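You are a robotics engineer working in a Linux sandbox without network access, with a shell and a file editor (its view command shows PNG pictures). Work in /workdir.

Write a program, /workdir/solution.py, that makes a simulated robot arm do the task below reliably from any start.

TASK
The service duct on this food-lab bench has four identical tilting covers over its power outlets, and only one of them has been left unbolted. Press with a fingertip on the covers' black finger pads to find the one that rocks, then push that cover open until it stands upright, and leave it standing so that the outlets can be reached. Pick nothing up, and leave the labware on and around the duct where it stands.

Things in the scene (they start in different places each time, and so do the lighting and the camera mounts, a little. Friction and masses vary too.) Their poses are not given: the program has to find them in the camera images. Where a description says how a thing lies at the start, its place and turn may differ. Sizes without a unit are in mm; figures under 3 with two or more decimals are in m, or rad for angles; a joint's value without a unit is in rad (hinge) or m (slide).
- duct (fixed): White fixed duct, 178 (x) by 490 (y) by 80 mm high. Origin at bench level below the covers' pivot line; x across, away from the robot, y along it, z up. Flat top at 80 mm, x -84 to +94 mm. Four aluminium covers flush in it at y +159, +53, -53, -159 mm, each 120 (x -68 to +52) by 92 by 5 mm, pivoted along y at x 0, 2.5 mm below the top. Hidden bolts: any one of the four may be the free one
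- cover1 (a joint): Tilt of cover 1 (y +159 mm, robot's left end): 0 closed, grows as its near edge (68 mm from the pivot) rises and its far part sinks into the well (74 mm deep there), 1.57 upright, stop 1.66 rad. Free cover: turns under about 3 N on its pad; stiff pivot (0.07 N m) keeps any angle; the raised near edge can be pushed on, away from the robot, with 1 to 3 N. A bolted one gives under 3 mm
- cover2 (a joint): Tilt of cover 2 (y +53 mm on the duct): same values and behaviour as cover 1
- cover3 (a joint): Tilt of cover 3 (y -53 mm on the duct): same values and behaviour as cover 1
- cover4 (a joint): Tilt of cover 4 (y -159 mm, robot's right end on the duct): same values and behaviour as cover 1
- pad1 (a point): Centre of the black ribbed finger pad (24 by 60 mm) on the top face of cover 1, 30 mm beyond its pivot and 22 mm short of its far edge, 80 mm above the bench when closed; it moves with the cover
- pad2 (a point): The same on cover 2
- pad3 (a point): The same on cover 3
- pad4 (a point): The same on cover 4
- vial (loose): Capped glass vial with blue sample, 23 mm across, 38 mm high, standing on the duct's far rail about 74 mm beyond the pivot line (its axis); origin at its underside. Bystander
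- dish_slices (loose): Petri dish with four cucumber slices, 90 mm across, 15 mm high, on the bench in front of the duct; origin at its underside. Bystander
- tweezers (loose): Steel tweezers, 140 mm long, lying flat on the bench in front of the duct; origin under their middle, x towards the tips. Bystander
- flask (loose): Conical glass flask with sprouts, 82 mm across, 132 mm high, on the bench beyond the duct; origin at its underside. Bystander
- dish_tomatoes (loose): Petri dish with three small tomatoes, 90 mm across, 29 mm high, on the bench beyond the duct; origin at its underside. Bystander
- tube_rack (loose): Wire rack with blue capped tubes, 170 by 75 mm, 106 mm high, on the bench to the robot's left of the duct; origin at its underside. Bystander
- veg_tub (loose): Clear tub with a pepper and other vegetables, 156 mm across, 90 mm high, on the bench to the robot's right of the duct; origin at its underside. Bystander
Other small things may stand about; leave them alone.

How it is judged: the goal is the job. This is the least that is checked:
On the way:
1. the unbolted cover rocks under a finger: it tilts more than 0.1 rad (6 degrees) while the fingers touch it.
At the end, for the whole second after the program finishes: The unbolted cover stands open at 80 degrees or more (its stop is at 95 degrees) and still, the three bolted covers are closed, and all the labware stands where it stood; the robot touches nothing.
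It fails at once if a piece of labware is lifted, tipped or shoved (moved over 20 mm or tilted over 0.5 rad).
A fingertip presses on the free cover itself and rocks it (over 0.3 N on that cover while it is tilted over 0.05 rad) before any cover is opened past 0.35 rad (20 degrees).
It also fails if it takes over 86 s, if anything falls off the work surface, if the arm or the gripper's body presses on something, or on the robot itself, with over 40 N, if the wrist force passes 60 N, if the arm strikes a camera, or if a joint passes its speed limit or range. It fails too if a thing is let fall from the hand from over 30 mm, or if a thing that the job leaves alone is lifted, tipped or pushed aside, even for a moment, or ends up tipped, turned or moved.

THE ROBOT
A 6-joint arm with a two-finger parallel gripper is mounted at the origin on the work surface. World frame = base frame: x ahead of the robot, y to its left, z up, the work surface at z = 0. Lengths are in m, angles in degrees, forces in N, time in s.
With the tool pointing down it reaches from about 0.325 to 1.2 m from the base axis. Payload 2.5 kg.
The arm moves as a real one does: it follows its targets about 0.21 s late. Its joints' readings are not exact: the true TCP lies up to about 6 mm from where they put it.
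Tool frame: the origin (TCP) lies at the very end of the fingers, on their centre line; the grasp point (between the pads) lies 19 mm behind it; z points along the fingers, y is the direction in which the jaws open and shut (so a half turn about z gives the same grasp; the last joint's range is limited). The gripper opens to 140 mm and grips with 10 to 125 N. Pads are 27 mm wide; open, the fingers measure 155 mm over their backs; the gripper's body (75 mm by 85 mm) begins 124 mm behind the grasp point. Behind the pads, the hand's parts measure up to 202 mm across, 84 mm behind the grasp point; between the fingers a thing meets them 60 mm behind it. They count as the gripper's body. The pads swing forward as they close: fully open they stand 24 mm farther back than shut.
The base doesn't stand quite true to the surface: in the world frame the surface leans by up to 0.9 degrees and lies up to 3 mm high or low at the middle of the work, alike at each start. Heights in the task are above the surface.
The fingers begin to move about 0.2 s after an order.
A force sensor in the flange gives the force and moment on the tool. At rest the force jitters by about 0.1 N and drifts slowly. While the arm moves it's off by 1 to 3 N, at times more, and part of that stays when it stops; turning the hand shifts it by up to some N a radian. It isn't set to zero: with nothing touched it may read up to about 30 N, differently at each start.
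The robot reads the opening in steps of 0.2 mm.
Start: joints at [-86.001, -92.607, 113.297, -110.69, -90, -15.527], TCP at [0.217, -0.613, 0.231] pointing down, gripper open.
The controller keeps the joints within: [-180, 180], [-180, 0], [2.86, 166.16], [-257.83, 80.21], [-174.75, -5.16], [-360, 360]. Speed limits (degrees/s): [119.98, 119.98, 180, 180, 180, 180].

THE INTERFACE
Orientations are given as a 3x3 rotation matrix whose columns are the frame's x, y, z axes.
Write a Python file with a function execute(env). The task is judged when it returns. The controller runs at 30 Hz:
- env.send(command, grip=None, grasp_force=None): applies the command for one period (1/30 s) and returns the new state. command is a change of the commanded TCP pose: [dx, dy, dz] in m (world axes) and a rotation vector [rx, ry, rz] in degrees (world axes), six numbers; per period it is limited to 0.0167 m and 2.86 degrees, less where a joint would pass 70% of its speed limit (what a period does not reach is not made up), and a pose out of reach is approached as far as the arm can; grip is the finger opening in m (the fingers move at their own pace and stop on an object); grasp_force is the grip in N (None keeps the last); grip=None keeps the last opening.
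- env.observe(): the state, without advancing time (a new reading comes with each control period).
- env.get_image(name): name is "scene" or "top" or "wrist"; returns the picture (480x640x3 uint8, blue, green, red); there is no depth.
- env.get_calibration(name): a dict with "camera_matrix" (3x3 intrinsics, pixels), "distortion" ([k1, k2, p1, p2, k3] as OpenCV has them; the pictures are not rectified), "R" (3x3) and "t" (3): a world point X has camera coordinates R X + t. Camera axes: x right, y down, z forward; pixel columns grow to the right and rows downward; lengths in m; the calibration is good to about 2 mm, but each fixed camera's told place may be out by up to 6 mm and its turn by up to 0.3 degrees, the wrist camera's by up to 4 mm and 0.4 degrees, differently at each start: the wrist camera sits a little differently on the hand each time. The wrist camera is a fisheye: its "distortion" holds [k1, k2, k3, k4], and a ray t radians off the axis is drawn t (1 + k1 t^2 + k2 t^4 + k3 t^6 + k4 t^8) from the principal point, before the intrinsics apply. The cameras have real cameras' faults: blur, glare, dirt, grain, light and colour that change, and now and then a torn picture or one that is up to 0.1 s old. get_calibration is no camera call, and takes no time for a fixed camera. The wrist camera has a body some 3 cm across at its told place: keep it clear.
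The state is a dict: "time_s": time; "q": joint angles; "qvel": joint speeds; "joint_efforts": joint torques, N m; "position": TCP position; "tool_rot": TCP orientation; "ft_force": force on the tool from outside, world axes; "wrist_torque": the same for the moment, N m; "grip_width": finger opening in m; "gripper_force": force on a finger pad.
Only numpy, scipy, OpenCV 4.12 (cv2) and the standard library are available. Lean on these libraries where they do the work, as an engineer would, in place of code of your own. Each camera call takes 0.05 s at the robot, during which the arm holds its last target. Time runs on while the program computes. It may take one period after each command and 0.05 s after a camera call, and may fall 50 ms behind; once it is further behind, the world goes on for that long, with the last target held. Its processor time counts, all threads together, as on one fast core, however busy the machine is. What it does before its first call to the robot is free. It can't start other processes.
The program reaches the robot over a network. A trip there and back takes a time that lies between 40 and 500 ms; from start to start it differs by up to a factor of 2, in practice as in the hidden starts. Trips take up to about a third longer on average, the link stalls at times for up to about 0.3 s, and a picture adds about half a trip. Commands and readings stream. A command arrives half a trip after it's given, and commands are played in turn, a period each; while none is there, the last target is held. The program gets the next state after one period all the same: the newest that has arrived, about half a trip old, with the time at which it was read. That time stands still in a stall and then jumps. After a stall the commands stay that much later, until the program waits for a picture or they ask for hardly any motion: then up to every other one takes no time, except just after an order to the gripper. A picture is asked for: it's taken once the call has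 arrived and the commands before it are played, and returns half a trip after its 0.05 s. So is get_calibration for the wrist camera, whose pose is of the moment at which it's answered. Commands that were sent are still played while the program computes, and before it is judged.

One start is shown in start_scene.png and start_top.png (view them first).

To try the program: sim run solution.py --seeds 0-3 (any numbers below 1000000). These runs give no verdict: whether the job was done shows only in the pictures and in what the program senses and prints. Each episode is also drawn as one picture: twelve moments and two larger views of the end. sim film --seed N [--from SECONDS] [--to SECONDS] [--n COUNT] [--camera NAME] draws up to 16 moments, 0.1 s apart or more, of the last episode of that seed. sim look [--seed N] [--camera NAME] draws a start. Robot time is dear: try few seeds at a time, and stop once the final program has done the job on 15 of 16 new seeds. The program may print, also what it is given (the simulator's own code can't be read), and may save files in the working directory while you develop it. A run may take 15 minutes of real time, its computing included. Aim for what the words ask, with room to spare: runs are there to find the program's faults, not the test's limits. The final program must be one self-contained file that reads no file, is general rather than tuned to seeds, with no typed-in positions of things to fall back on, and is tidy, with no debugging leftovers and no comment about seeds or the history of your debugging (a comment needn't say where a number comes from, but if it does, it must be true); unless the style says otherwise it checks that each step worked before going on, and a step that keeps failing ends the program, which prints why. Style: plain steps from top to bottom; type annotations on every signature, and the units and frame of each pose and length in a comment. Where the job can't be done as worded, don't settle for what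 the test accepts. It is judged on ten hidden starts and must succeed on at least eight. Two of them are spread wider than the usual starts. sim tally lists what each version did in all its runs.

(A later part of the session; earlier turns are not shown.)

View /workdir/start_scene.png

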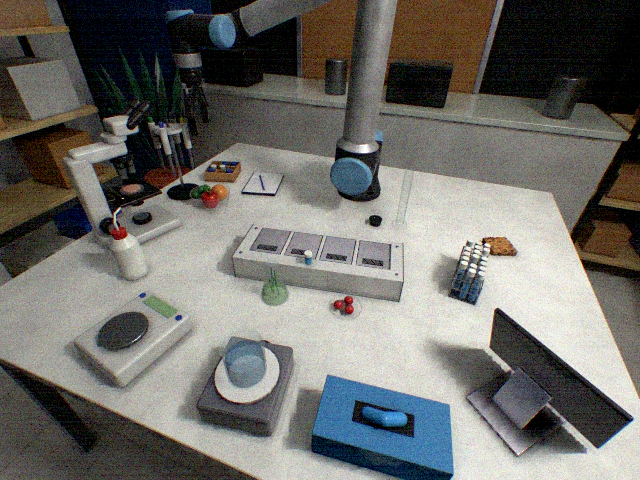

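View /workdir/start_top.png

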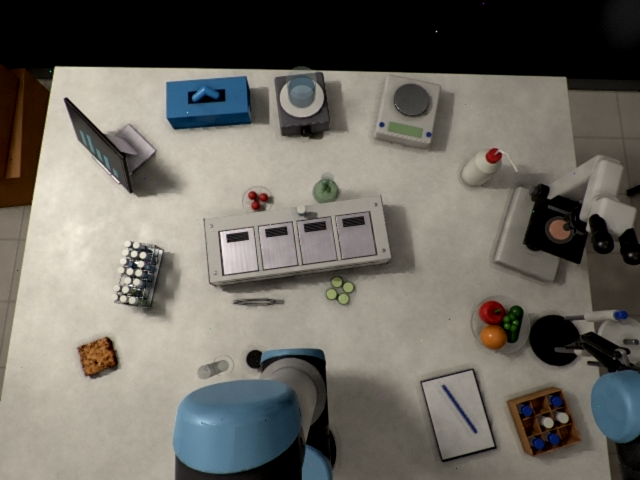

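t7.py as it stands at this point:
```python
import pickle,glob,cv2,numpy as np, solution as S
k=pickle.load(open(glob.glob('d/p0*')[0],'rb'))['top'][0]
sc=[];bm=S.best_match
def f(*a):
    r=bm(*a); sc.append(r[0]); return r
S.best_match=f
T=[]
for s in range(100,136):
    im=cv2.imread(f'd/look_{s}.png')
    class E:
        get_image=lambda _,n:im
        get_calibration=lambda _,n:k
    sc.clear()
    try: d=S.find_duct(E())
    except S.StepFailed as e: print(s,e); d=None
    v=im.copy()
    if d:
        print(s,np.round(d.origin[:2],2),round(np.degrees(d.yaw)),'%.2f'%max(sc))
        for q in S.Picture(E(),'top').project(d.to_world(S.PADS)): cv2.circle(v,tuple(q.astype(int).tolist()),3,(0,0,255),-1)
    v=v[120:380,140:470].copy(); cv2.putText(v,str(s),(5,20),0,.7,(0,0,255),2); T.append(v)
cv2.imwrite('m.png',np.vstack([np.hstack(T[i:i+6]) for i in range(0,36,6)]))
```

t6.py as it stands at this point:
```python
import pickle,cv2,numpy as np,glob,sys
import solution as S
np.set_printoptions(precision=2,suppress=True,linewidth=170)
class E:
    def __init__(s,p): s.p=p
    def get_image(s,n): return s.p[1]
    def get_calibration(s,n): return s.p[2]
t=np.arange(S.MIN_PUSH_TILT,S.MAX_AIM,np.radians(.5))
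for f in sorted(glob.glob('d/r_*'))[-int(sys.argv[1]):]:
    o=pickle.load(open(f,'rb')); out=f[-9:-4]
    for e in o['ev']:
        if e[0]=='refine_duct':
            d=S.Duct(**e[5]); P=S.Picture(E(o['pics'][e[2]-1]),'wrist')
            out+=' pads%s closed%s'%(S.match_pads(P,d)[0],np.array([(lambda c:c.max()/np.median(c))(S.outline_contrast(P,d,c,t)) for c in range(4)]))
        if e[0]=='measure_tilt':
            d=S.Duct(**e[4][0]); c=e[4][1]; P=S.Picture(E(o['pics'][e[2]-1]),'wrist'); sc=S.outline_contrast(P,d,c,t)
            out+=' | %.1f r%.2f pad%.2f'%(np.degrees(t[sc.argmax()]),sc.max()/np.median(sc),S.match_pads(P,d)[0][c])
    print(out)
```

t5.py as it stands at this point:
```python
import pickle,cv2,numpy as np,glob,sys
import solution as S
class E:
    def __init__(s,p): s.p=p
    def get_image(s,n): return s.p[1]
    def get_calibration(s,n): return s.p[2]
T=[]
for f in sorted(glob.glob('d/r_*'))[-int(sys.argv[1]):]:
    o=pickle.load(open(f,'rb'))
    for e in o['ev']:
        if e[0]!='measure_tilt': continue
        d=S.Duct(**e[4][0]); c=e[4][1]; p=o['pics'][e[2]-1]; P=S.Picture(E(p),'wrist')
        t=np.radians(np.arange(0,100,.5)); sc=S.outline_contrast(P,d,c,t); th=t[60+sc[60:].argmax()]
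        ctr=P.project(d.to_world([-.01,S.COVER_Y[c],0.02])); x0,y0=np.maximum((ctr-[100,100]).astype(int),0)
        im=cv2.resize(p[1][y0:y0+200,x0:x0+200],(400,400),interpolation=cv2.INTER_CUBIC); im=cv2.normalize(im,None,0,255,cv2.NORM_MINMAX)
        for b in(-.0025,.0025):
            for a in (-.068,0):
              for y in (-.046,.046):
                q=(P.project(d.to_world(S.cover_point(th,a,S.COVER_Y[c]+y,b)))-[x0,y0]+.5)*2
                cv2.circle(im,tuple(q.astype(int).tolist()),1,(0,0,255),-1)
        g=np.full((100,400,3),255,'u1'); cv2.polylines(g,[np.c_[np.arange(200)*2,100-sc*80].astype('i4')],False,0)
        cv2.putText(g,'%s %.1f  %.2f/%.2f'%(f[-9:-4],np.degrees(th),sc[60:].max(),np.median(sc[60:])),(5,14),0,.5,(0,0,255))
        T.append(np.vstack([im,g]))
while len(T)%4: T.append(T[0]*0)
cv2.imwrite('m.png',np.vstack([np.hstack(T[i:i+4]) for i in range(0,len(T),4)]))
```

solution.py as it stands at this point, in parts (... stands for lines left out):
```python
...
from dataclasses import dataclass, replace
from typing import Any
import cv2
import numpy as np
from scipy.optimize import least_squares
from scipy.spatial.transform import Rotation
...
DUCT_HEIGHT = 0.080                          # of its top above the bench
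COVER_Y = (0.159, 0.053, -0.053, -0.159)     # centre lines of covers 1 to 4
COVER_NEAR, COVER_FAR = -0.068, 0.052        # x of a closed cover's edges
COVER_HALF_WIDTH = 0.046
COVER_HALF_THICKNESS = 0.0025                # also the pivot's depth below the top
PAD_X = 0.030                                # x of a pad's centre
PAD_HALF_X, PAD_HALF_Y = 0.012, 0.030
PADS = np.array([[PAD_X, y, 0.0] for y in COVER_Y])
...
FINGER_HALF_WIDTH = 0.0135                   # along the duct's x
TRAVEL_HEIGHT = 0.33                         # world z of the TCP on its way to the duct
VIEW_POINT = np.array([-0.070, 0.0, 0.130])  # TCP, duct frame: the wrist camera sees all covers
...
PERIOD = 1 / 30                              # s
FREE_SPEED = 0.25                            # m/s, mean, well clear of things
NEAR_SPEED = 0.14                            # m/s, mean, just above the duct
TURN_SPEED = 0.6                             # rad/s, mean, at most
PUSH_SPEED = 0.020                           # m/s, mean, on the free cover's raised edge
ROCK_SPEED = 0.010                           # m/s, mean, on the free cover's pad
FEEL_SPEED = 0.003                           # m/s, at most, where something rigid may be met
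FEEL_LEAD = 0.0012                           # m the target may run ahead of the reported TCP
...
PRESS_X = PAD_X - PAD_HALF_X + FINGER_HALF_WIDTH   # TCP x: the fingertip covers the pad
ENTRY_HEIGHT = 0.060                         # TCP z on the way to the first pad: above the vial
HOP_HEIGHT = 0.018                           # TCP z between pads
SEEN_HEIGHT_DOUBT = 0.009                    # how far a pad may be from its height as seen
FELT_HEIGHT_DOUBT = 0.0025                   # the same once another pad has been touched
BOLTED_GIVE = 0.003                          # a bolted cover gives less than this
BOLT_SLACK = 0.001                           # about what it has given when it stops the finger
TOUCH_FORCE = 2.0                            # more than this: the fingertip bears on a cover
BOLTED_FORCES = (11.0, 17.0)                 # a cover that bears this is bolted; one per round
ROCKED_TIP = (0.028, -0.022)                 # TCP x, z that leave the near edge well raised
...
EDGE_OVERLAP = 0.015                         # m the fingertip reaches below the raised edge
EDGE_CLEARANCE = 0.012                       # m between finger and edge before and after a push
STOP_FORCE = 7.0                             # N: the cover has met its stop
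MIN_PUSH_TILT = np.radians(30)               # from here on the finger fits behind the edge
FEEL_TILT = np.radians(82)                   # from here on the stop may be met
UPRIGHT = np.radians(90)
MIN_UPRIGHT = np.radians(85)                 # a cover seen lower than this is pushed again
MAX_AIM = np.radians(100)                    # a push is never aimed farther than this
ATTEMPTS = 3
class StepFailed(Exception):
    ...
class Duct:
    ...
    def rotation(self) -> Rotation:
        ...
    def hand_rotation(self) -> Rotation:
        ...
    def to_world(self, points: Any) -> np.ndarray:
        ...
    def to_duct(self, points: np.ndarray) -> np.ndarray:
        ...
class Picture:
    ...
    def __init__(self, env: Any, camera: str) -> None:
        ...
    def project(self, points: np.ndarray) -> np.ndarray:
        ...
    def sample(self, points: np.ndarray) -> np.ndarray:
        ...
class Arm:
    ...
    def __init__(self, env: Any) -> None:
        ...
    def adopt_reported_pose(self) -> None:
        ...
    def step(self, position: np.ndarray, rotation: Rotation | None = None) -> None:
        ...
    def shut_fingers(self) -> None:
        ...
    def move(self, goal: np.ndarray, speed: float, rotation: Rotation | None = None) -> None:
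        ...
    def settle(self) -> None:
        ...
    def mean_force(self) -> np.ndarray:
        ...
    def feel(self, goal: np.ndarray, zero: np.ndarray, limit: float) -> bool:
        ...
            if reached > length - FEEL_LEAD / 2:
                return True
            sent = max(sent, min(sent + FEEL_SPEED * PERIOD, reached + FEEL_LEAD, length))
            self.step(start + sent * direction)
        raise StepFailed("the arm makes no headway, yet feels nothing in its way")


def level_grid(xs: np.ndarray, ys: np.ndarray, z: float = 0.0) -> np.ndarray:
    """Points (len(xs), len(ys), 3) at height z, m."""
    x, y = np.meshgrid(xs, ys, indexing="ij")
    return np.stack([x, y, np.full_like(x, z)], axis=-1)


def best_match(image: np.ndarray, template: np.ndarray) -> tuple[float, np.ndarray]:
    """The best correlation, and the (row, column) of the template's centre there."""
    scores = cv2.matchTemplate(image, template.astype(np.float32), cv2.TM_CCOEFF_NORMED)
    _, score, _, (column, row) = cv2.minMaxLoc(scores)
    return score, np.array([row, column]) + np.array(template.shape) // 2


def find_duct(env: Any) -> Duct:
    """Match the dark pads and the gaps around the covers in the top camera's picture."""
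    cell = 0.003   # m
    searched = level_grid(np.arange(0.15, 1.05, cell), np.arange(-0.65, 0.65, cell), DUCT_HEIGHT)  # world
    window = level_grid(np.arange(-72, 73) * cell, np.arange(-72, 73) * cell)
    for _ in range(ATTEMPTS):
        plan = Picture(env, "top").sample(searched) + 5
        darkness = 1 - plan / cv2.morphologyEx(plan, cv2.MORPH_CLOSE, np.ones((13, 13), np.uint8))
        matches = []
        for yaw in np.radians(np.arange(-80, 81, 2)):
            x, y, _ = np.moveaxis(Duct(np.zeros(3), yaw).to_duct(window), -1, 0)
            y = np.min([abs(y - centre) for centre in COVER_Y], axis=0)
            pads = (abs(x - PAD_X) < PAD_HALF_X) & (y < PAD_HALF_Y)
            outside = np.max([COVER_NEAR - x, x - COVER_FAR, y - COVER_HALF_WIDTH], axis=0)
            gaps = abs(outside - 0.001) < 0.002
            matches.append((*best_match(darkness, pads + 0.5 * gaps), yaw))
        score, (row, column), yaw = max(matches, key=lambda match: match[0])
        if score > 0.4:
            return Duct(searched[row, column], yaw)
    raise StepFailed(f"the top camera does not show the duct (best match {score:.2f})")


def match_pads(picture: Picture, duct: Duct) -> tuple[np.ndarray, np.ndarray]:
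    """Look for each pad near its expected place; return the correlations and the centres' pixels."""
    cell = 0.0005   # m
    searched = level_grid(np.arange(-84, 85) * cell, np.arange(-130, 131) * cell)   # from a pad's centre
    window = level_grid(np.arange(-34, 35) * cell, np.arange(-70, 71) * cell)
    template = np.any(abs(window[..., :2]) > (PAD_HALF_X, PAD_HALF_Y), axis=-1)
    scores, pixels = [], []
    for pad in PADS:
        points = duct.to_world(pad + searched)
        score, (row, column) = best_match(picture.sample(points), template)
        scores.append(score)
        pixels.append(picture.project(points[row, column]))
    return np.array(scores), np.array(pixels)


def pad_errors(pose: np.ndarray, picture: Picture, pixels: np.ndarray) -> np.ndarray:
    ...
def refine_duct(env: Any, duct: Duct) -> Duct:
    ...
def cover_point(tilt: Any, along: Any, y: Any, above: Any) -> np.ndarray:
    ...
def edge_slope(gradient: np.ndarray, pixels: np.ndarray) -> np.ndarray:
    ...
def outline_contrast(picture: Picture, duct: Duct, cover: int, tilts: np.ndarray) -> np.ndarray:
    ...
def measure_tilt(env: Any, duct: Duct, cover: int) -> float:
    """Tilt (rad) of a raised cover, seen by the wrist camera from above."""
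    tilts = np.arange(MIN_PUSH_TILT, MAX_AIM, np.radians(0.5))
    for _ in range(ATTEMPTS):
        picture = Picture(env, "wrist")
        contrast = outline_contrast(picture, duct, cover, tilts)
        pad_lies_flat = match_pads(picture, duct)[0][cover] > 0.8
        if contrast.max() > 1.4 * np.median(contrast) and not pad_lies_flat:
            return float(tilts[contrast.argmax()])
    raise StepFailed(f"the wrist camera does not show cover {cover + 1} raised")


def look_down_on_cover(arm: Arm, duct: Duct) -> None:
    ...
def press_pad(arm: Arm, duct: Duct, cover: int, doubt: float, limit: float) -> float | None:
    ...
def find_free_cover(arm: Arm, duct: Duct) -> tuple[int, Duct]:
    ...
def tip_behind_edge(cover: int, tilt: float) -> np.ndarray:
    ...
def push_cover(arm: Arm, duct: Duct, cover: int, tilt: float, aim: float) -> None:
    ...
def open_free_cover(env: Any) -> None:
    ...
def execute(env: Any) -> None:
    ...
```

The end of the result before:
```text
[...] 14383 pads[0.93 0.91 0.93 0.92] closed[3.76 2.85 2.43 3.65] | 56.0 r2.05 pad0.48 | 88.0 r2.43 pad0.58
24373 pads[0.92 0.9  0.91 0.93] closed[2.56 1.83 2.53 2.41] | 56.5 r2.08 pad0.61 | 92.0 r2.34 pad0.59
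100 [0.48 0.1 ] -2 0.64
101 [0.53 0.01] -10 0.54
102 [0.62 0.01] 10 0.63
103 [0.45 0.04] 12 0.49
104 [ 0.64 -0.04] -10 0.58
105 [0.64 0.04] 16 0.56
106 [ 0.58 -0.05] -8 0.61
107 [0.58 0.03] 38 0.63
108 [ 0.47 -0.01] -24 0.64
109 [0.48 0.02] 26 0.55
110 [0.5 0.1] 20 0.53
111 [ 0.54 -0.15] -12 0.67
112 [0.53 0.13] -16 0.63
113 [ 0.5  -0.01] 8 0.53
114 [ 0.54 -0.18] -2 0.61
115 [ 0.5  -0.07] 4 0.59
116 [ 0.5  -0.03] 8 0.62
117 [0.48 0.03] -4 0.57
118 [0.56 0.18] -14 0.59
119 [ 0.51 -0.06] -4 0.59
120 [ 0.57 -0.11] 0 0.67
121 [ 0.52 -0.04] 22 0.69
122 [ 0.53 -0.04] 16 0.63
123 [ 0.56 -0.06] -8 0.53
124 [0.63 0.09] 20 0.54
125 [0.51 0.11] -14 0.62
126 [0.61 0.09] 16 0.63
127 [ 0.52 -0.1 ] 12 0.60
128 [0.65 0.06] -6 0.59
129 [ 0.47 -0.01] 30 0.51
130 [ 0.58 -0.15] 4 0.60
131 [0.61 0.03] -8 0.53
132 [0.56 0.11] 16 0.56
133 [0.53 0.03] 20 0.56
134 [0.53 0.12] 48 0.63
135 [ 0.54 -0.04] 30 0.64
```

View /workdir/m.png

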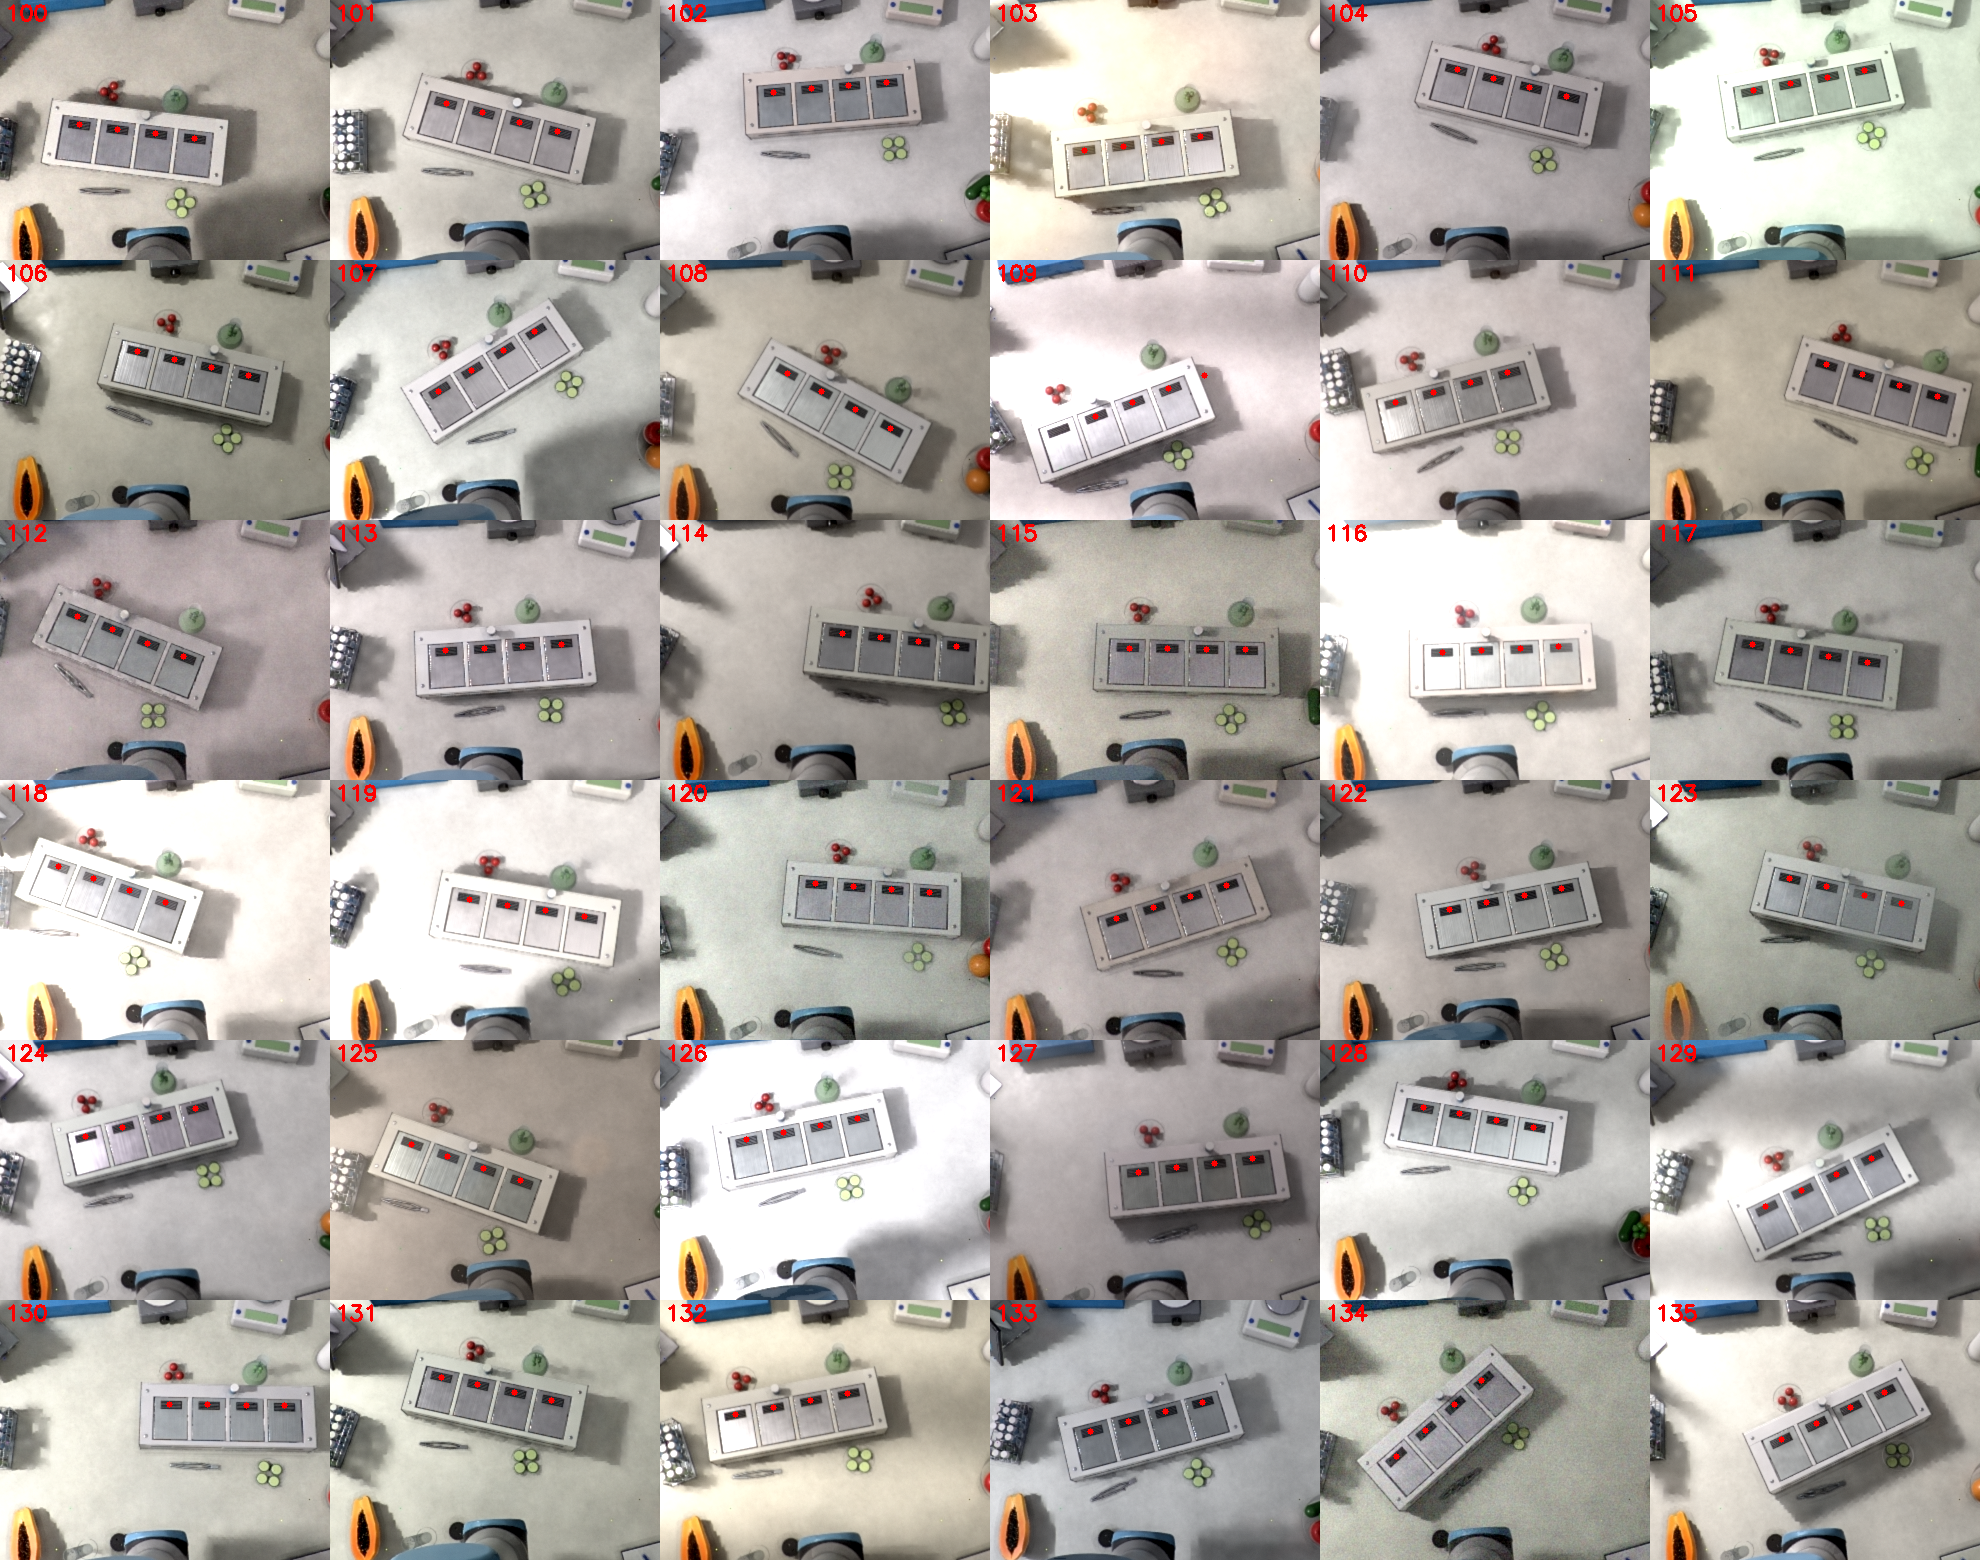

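```bash
cd /workdir; python3 - <<'E'
s=open('solution.py').read()
a=s.index('def find_duct'); b=s.index('def match_pads')
s=s[:a]+'''def find_duct(env: Any) -> Duct:
    """Match the dark pads and the gaps around the covers in the top camera's picture."""
    cell = 0.003   # m
    x, y, _ = np.moveaxis(level_grid(np.arange(-25, 26) * cell, np.arange(-72, 73) * cell), -1, 0)   # duct frame
    y = np.min([abs(y - centre) for centre in COVER_Y], axis=0)
    outside = np.max([COVER_NEAR - x, x - COVER_FAR, y - COVER_HALF_WIDTH], axis=0)
    template = ((abs(x - PAD_X) < PAD_HALF_X) & (y < PAD_HALF_Y)) + 0.5 * (abs(outside - 0.001) < 0.002)

    middle = np.array([0.6, 0.0, DUCT_HEIGHT])   # world frame, m: of the area searched, 1.2 m square
    steps = np.arange(-200, 201)
    area = level_grid(steps * cell, steps * cell)
    for _ in range(ATTEMPTS):
        plan = Picture(env, "top").sample(middle + area) + 5
        darkness = 1 - plan / cv2.morphologyEx(plan, cv2.MORPH_CLOSE, np.ones((13, 13), np.uint8))
        best_score, best = 0.0, None
        for degrees in range(-80, 81, 2):
            turn = cv2.getRotationMatrix2D((int(steps[-1]), int(steps[-1])), -degrees, 1.0)
            score, (row, column) = best_match(cv2.warpAffine(darkness, turn, darkness.shape), template)
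            if score > best_score:
                yaw = np.radians(degrees)
                best_score, best = score, Duct(Duct(middle, yaw).to_world(area[row, column]), yaw)
        if best_score > 0.55:
            return best
    raise StepFailed(f"the top camera does not show the duct (best match {best_score:.2f})")


'''+s[b:]
s=s.replace('''        pad_lies_flat = match_pads(picture, duct)[0][cover] > 0.8
''','''        scores, pixels = match_pads(picture, duct)
        pad_shift = np.linalg.norm(pixels[cover] - picture.project(duct.to_world(PADS[cover])))   # pixels
        pad_lies_flat = scores[cover] > 0.7 and pad_shift < 4
''')
s=s.replace('''ys: np.ndarray, z: float = 0.0) -> np.ndarray:
    """Points (len(xs), len(ys), 3) at height z, m."""''','''ys: np.ndarray) -> np.ndarray:
    """Points (len(xs), len(ys), 3) in the plane z = 0, m."""''').replace("np.full_like(x, z)","np.zeros_like(x)")
open('solution.py','w').write(s)
E
time python3 t7.py
```

View /workdir/m.png

```text
100 [0.48 0.1 ] -2 0.85
101 [0.53 0.01] -10 0.72
102 [0.62 0.01] 10 0.87
103 [0.46 0.04] 12 0.80
104 [ 0.64 -0.04] -10 0.74
105 [0.64 0.04] 16 0.74
106 [ 0.58 -0.05] -8 0.87
107 [0.58 0.03] 38 0.81
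108 [ 0.47 -0.01] -24 0.77
109 [0.43 0.11] 26 0.79
110 [0.5 0.1] 20 0.77
111 [ 0.54 -0.16] -12 0.85
112 [0.53 0.13] -16 0.76
113 [ 0.5  -0.01] 8 0.82
114 [ 0.54 -0.18] -2 0.79
115 [ 0.51 -0.07] 4 0.75
116 [0.72 0.23] 16 1.00
117 [0.48 0.03] -4 0.80
118 [0.56 0.18] -14 0.81
119 [ 0.51 -0.07] -4 0.74
120 [ 0.57 -0.11] 0 0.86
121 [ 0.52 -0.04] 22 0.83
122 [ 0.53 -0.04] 16 0.90
123 [ 0.56 -0.05] -8 0.78
124 [0.63 0.09] 20 0.77
125 [0.51 0.11] -14 0.75
126 [0.61 0.09] 16 0.79
127 [ 0.52 -0.1 ] 12 0.80
128 [0.64 0.05] -6 0.80
129 [ 0.46 -0.01] 30 0.78
130 [ 0.58 -0.15] 4 0.83
131 [0.61 0.03] -8 0.80
132 [0.56 0.11] 16 0.82
133 [0.53 0.03] 20 0.83
134 [0.53 0.12] 48 0.80
135 [ 0.54 -0.04] 30 0.81

real	0m17.789s
user	0m29.553s
sys	0m3.106s
```

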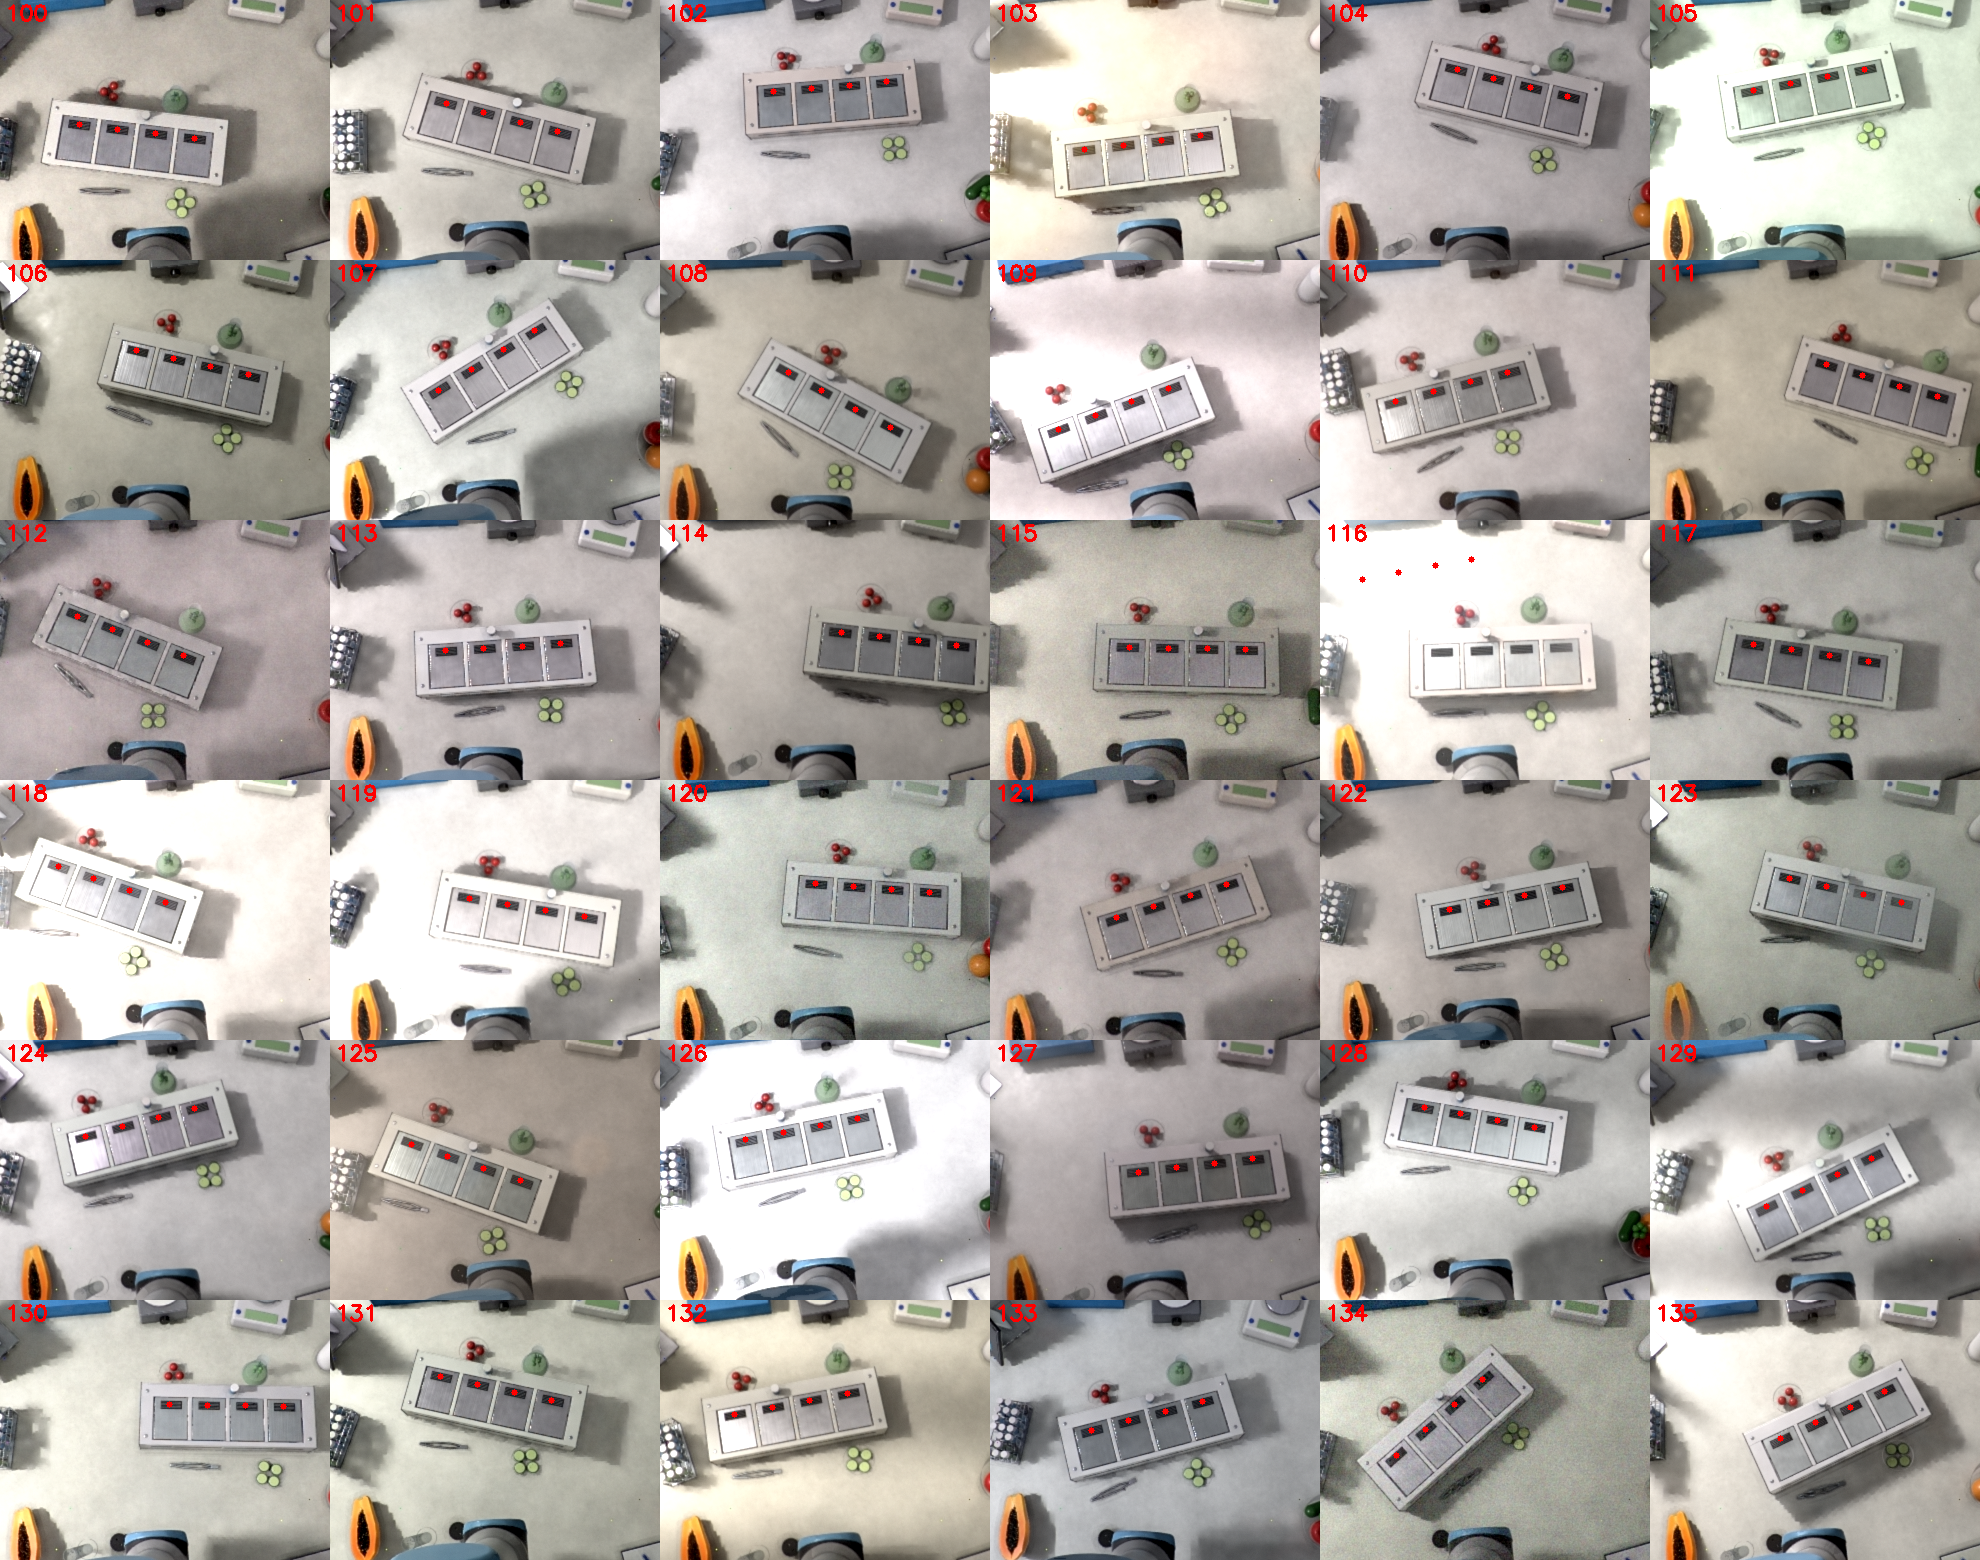

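```bash
cd /workdir; python3 - <<'E'
s=open('solution.py').read()
s=s.replace('''    scores = cv2.matchTemplate(image, template.astype(np.float32), cv2.TM_CCOEFF_NORMED)
''','''    textured = image.copy()
    textured[::2, ::2] += 0.02 * image.max()   # a blank, overexposed patch would correlate with anything
    scores = cv2.matchTemplate(textured, template.astype(np.float32), cv2.TM_CCOEFF_NORMED)
''')
open('solution.py','w').write(s)
E
python3 t7.py | sort -k1 | awk '{printf "%s; ", $0}'; echo; python3 t6.py 7
cat solution.py harness.py > dev.py; sim run dev.py --seeds 109,134,116
(cat solution.py; echo "UPRIGHT=np.radians(101)"; cat harness.py) > dev2.py;  sim run dev2.py --seeds 103
```

```text
100 [0.48 0.1 ] -2 0.85; 101 [0.53 0.01] -10 0.72; 102 [0.62 0.01] 10 0.87; 103 [0.46 0.04] 12 0.80; 104 [ 0.64 -0.04] -10 0.74; 105 [0.64 0.04] 16 0.74; 106 [ 0.58 -0.05] -8 0.87; 107 [0.58 0.03] 38 0.81; 108 [ 0.47 -0.01] -24 0.77; 109 [0.43 0.11] 26 0.79; 110 [0.5 0.1] 20 0.77; 111 [ 0.54 -0.16] -12 0.85; 112 [0.53 0.13] -16 0.76; 113 [ 0.5  -0.01] 8 0.82; 114 [ 0.54 -0.18] -2 0.79; 115 [ 0.51 -0.07] 4 0.75; 116 [ 0.5  -0.03] 8 0.73; 117 [0.48 0.03] -4 0.80; 118 [0.56 0.18] -14 0.81; 119 [ 0.51 -0.07] -4 0.74; 120 [ 0.57 -0.11] 0 0.86; 121 [ 0.52 -0.04] 22 0.82; 122 [ 0.53 -0.04] 16 0.90; 123 [ 0.56 -0.05] -8 0.78; 124 [0.63 0.09] 20 0.77; 125 [0.51 0.11] -14 0.75; 126 [0.61 0.09] 16 0.79; 127 [ 0.52 -0.1 ] 12 0.80; 128 [0.64 0.05] -6 0.80; 129 [ 0.46 -0.01] 30 0.78; 130 [ 0.58 -0.15] 4 0.83; 131 [0.61 0.03] -8 0.80; 132 [0.56 0.11] 16 0.82; 133 [0.53 0.03] 20 0.83; 134 [0.53 0.12] 48 0.80; 135 [ 0.54 -0.04] 30 0.81; 
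73576 pads[0.91 0.92 0.86 0.87] closed[4.   2.63 4.1  6.58] | 65.5 r2.92 pad0.53 | 86.0 r2.14 pad0.56
74976 pads[0.92 0.92 0.92 0.92] closed[2.98 1.9  3.19 3.93] | 68.0 r2.62 pad0.58 | 88.0 r2.67 pad0.56
90618 pads[0.84 0.88 0.89 0.89] closed[3.13 2.27 2.81 3.49] | 64.0 r2.23 pad0.50 | 88.0 r2.15 pad0.57
08609 pads[0.94 0.94 0.94 0.93] closed[2.97 2.3  2.74 3.76] | 62.5 r2.54 pad0.62 | 88.5 r2.41 pad0.56
10037 pads[0.93 0.93 0.93 0.92] closed[3.37 2.69 2.98 3.79] | 57.5 r2.51 pad0.58 | 89.0 r2.63 pad0.63
14383 pads[0.93 0.91 0.93 0.92] closed[3.76 2.85 2.43 3.65] | 56.0 r2.05 pad0.48 | 88.0 r2.43 pad0.57
24373 pads[0.92 0.9  0.91 0.93] closed[2.56 1.83 2.53 2.41] | 56.5 r2.08 pad0.61 | 92.0 r2.34 pad0.59
seed 109: ran (36.93 s, 0.65 s of it while the program computed)
  peaks (forces smoothed over 0.04 s; joint_speed as a share of its limit): {'wrist_N': 5.07, 'joint_speed': 0.44}
  printed:
       [0.9] find_duct -> Duct(origin=array([0.4451, 0.1005, 0.08  ]), yaw=np.float64(0.24434609527920614), roll=0.0)
       [6.5] refine_duct -> Duct(origin=array([0.4442, 0.1072, 0.076 ]), yaw=np.float64(0.24202366402435532), roll=np.float64(0.007964691823719922))
       [20.0] press_pad -> None
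       [22.8] measure_tilt -> 0.8552113334772219
    cover 1 rocked to 49 degrees
       [33.1] push_cover -> None
       [35.5] measure_tilt -> 1.5795229730548694
    cover 1 stands at 91 degrees
        d/r_1799215853349.pkl
seed 134: ran (40.83 s, 0.57 s of it while the program computed)
  peaks (forces smoothed over 0.04 s; joint_speed as a share of its limit): {'wrist_N': 34.14, 'joint_speed': 0.35}
  printed:
       [0.8] find_duct -> Duct(origin=array([0.5351, 0.099 , 0.08  ]), yaw=np.float64(0.7330382858376184), roll=0.0)
       [7.0] refine_duct -> Duct(origin=array([0.5304, 0.1096, 0.0752]), yaw=np.float64(0.7304820089382739), roll=np.float64(0.0038486854074252235))
       [14.3] press_pad -> 0.000609247533324177
    cover 1 does not rock under 11 N
       [23.0] press_pad -> None
       [26.1] measure_tilt -> 0.8901179185171085
    cover 2 rocked to 51 degrees
       [36.9] push_cover -> None
       [39.3] measure_tilt -> 1.6057029118347845
    cover 2 stands at 92 degrees
        d/r_1799215862978.pkl
seed 116: ran (47.78 s, 0.27 s of it while the program computed)
  peaks (forces smoothed over 0.04 s; joint_speed as a share of its limit): {'wrist_N': 34.68, 'joint_speed': 0.36}
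  printed:
       [0.5] find_duct -> Duct(origin=array([ 0.477, -0.03 ,  0.08 ]), yaw=np.float64(0.0), roll=0.0)
       [5.9] refine_duct -> Duct(origin=array([ 0.4804, -0.0294,  0.0742]), yaw=np.float64(0.010729949200911687), roll=np.float64(0.01613639882996053))
       [13.2] press_pad -> -0.00028165767977511406
    cover 1 does not rock under 11 N
       [17.4] press_pad -> -6.897844409341421e-05
    cover 2 does not rock under 11 N
       [21.5] press_pad -> -5.508977377660484e-05
    cover 3 does not rock under 11 N
       [29.9] press_pad -> None
       [33.0] measure_tilt -> 0.9337511498169668
    cover 4 rocked to 54 degrees
       [43.6] push_cover -> None
       [46.3] measure_tilt -> 1.623156204354728
    cover 4 stands at 93 degrees
        d/r_1799215880574.pkl
seed 109 drawn, picture: /workdir/pics/film_13_109.png
seed 116 drawn, picture: /workdir/pics/film_13_116.png
seed 134 drawn, picture: /workdir/pics/film_13_134.png
3 run
seed 103: ran (46.96 s, 0.36 s of it while the program computed)
  peaks (forces smoothed over 0.04 s; joint_speed as a share of its limit): {'wrist_N': 22.16, 'joint_speed': 0.41}
  printed:
       [0.6] find_duct -> Duct(origin=array([0.4326, 0.0427, 0.08  ]), yaw=np.float64(0.10471975511965978), roll=0.0)
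       [6.8] refine_duct -> Duct(origin=array([0.4275, 0.0337, 0.0733]), yaw=np.float64(0.10543503666030847), roll=np.float64(0.0032278343023947028))
       [25.0] press_pad -> None
       [28.6] measure_tilt -> 1.1170107212763716
    cover 1 rocked to 64 degrees
    cover 1 has met its stop
       [42.5] push_cover -> None
       [45.4] measure_tilt -> 1.5795229730548694
    cover 1 stands at 91 degrees
        d/r_1799215974129.pkl
seed 103 drawn, picture: /workdir/pics/film_14_103.png
1 run
```

```bash
cd /workdir; python3 t5.py 4; cat > t8.py <<'E'
import pickle,glob,numpy as np,solution as S,sys
np.set_printoptions(precision=1,suppress=True)
o=pickle.load(open(sorted(glob.glob('d/r_*'))[-1],'rb'))
e=[e for e in o['ev'] if e[0]=='push_cover'][0]; d=S.Duct(**e[4][0])
L=o['log'][e[3]-330:e[3]+40]; f0=L[0][1]['ft_force']
for c,s in L[::7]: print('%.1f'%s['time_s'],d.to_duct(s['position'])*1e3,(s['ft_force']-f0)@d.rotation().as_matrix())
E
python3 t8.py
```

View /workdir/m.png

```text
31.4 [-56.4 159.   42.5] [0. 0. 0.]
31.7 [-50.5 159.   42.5] [0.3 0.1 0.7]
31.9 [-46.2 159.   42.7] [-0.1  0.  -0.3]
32.2 [-42.7 159.   44. ] [-2.4 -0.3  3.1]
32.4 [-38.6 159.   45.8] [-2.4 -0.4  2.2]
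32.6 [-34.1 159.   47.4] [-2.4 -0.9  1. ]
32.9 [-29.6 159.   48.6] [-1.9 -0.5  0.6]
33.1 [-26.5 159.   49.3] [-1.6 -0.3  1.6]
33.3 [-25.6 159.   49.5] [-1.8  0.3  1.9]
33.6 [-25.5 159.   49.5] [-1.6  0.1  2.2]
33.8 [-25.1 159.   49.5] [-1.4  0.3  2.6]
34.0 [-24.5 159.   49.5] [-1.5 -0.   1.9]
34.3 [-24.3 159.   49.5] [-1.4  0.1  2.1]
34.5 [-23.8 159.   49.5] [-1.3  0.1  2.1]
34.7 [-23.4 159.   49.5] [-1.7  0.5  2.1]
35.0 [-22.9 159.   49.5] [-1.  -0.3  2.1]
35.2 [-22.6 159.   49.5] [-1.2 -0.6  1.4]
35.4 [-22.1 159.   49.5] [-1.3 -0.6  1.3]
35.7 [-21.7 159.   49.5] [-1.7 -0.1  1.2]
35.9 [-21.3 159.   49.5] [-1.5 -0.5  1.4]
36.1 [-20.8 159.   49.5] [-1.6 -0.3  1. ]
36.4 [-20.4 159.   49.6] [-1.7 -0.1  1.4]
36.6 [-20.1 159.   49.6] [-1.6  0.3  0.8]
36.9 [-19.5 159.   49.6] [-2.4 -0.   0.8]
37.1 [-19.2 159.   49.6] [-1.6 -0.2  1.1]
37.3 [-18.9 159.   49.6] [-1.3  0.4  1.4]
37.5 [-18.3 159.   49.6] [-1.5  0.1  0.9]
37.8 [-17.9 159.   49.6] [-1.3  0.2  1.3]
38.0 [-17.6 159.   49.6] [-1.3 -0.   1.3]
38.2 [-17.2 159.   49.6] [-1.4  0.3  1.4]
38.5 [-16.7 159.   49.6] [-1.5  0.2  1.6]
38.7 [-16.4 159.   49.6] [-1.2 -0.1  1.8]
38.9 [-15.8 159.   49.6] [-1.7  0.5  1.5]
39.2 [-15.4 159.   49.6] [-1.6 -0.2  1. ]
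39.4 [-15.  159.   49.6] [-1.   0.3  1.2]
39.6 [-14.5 159.   49.6] [-1.7  0.3  1.3]
39.8 [-14.2 159.   49.6] [-1.2  0.1  1.7]
40.1 [-13.8 159.   49.6] [-0.7  0.4  1.7]
40.3 [-13.3 159.   49.6] [-1.2  0.2  1.4]
40.6 [-12.9 159.   49.6] [-1.6 -0.1  1.1]
40.8 [-12.4 159.   49.6] [-1.5  0.1  1.5]
41.0 [-12.1 159.   49.6] [-1.5  0.   1.4]
41.3 [-11.6 159.   49.6] [-1.6 -0.1  1.3]
41.4 [-11.3 159.   49.6] [-1.6  0.2  0.8]
41.7 [-10.9 159.   49.6] [-1.3  0.1  0.9]
42.0 [-10.5 159.   49.6] [-6.5 -0.   5.1]
42.2 [-10.4 159.   49.5] [-11.6  -0.8   9.2]
42.5 [-10.2 159.   49.5] [-16.3  -0.8  13.5]
42.6 [-10.5 159.   49.6] [-8.1 -0.3  7.7]
42.9 [-16.9 159.   49.7] [ 0.7 -0.3  0.2]
43.1 [-21.1 159.   56.4] [ 0.6 -0.1 -0.8]
43.4 [-20.9 159.   88.4] [ 0.8  0.8 -1.1]
43.6 [-21.  159.  121.7] [ 0.6 -1.   1.1]
```

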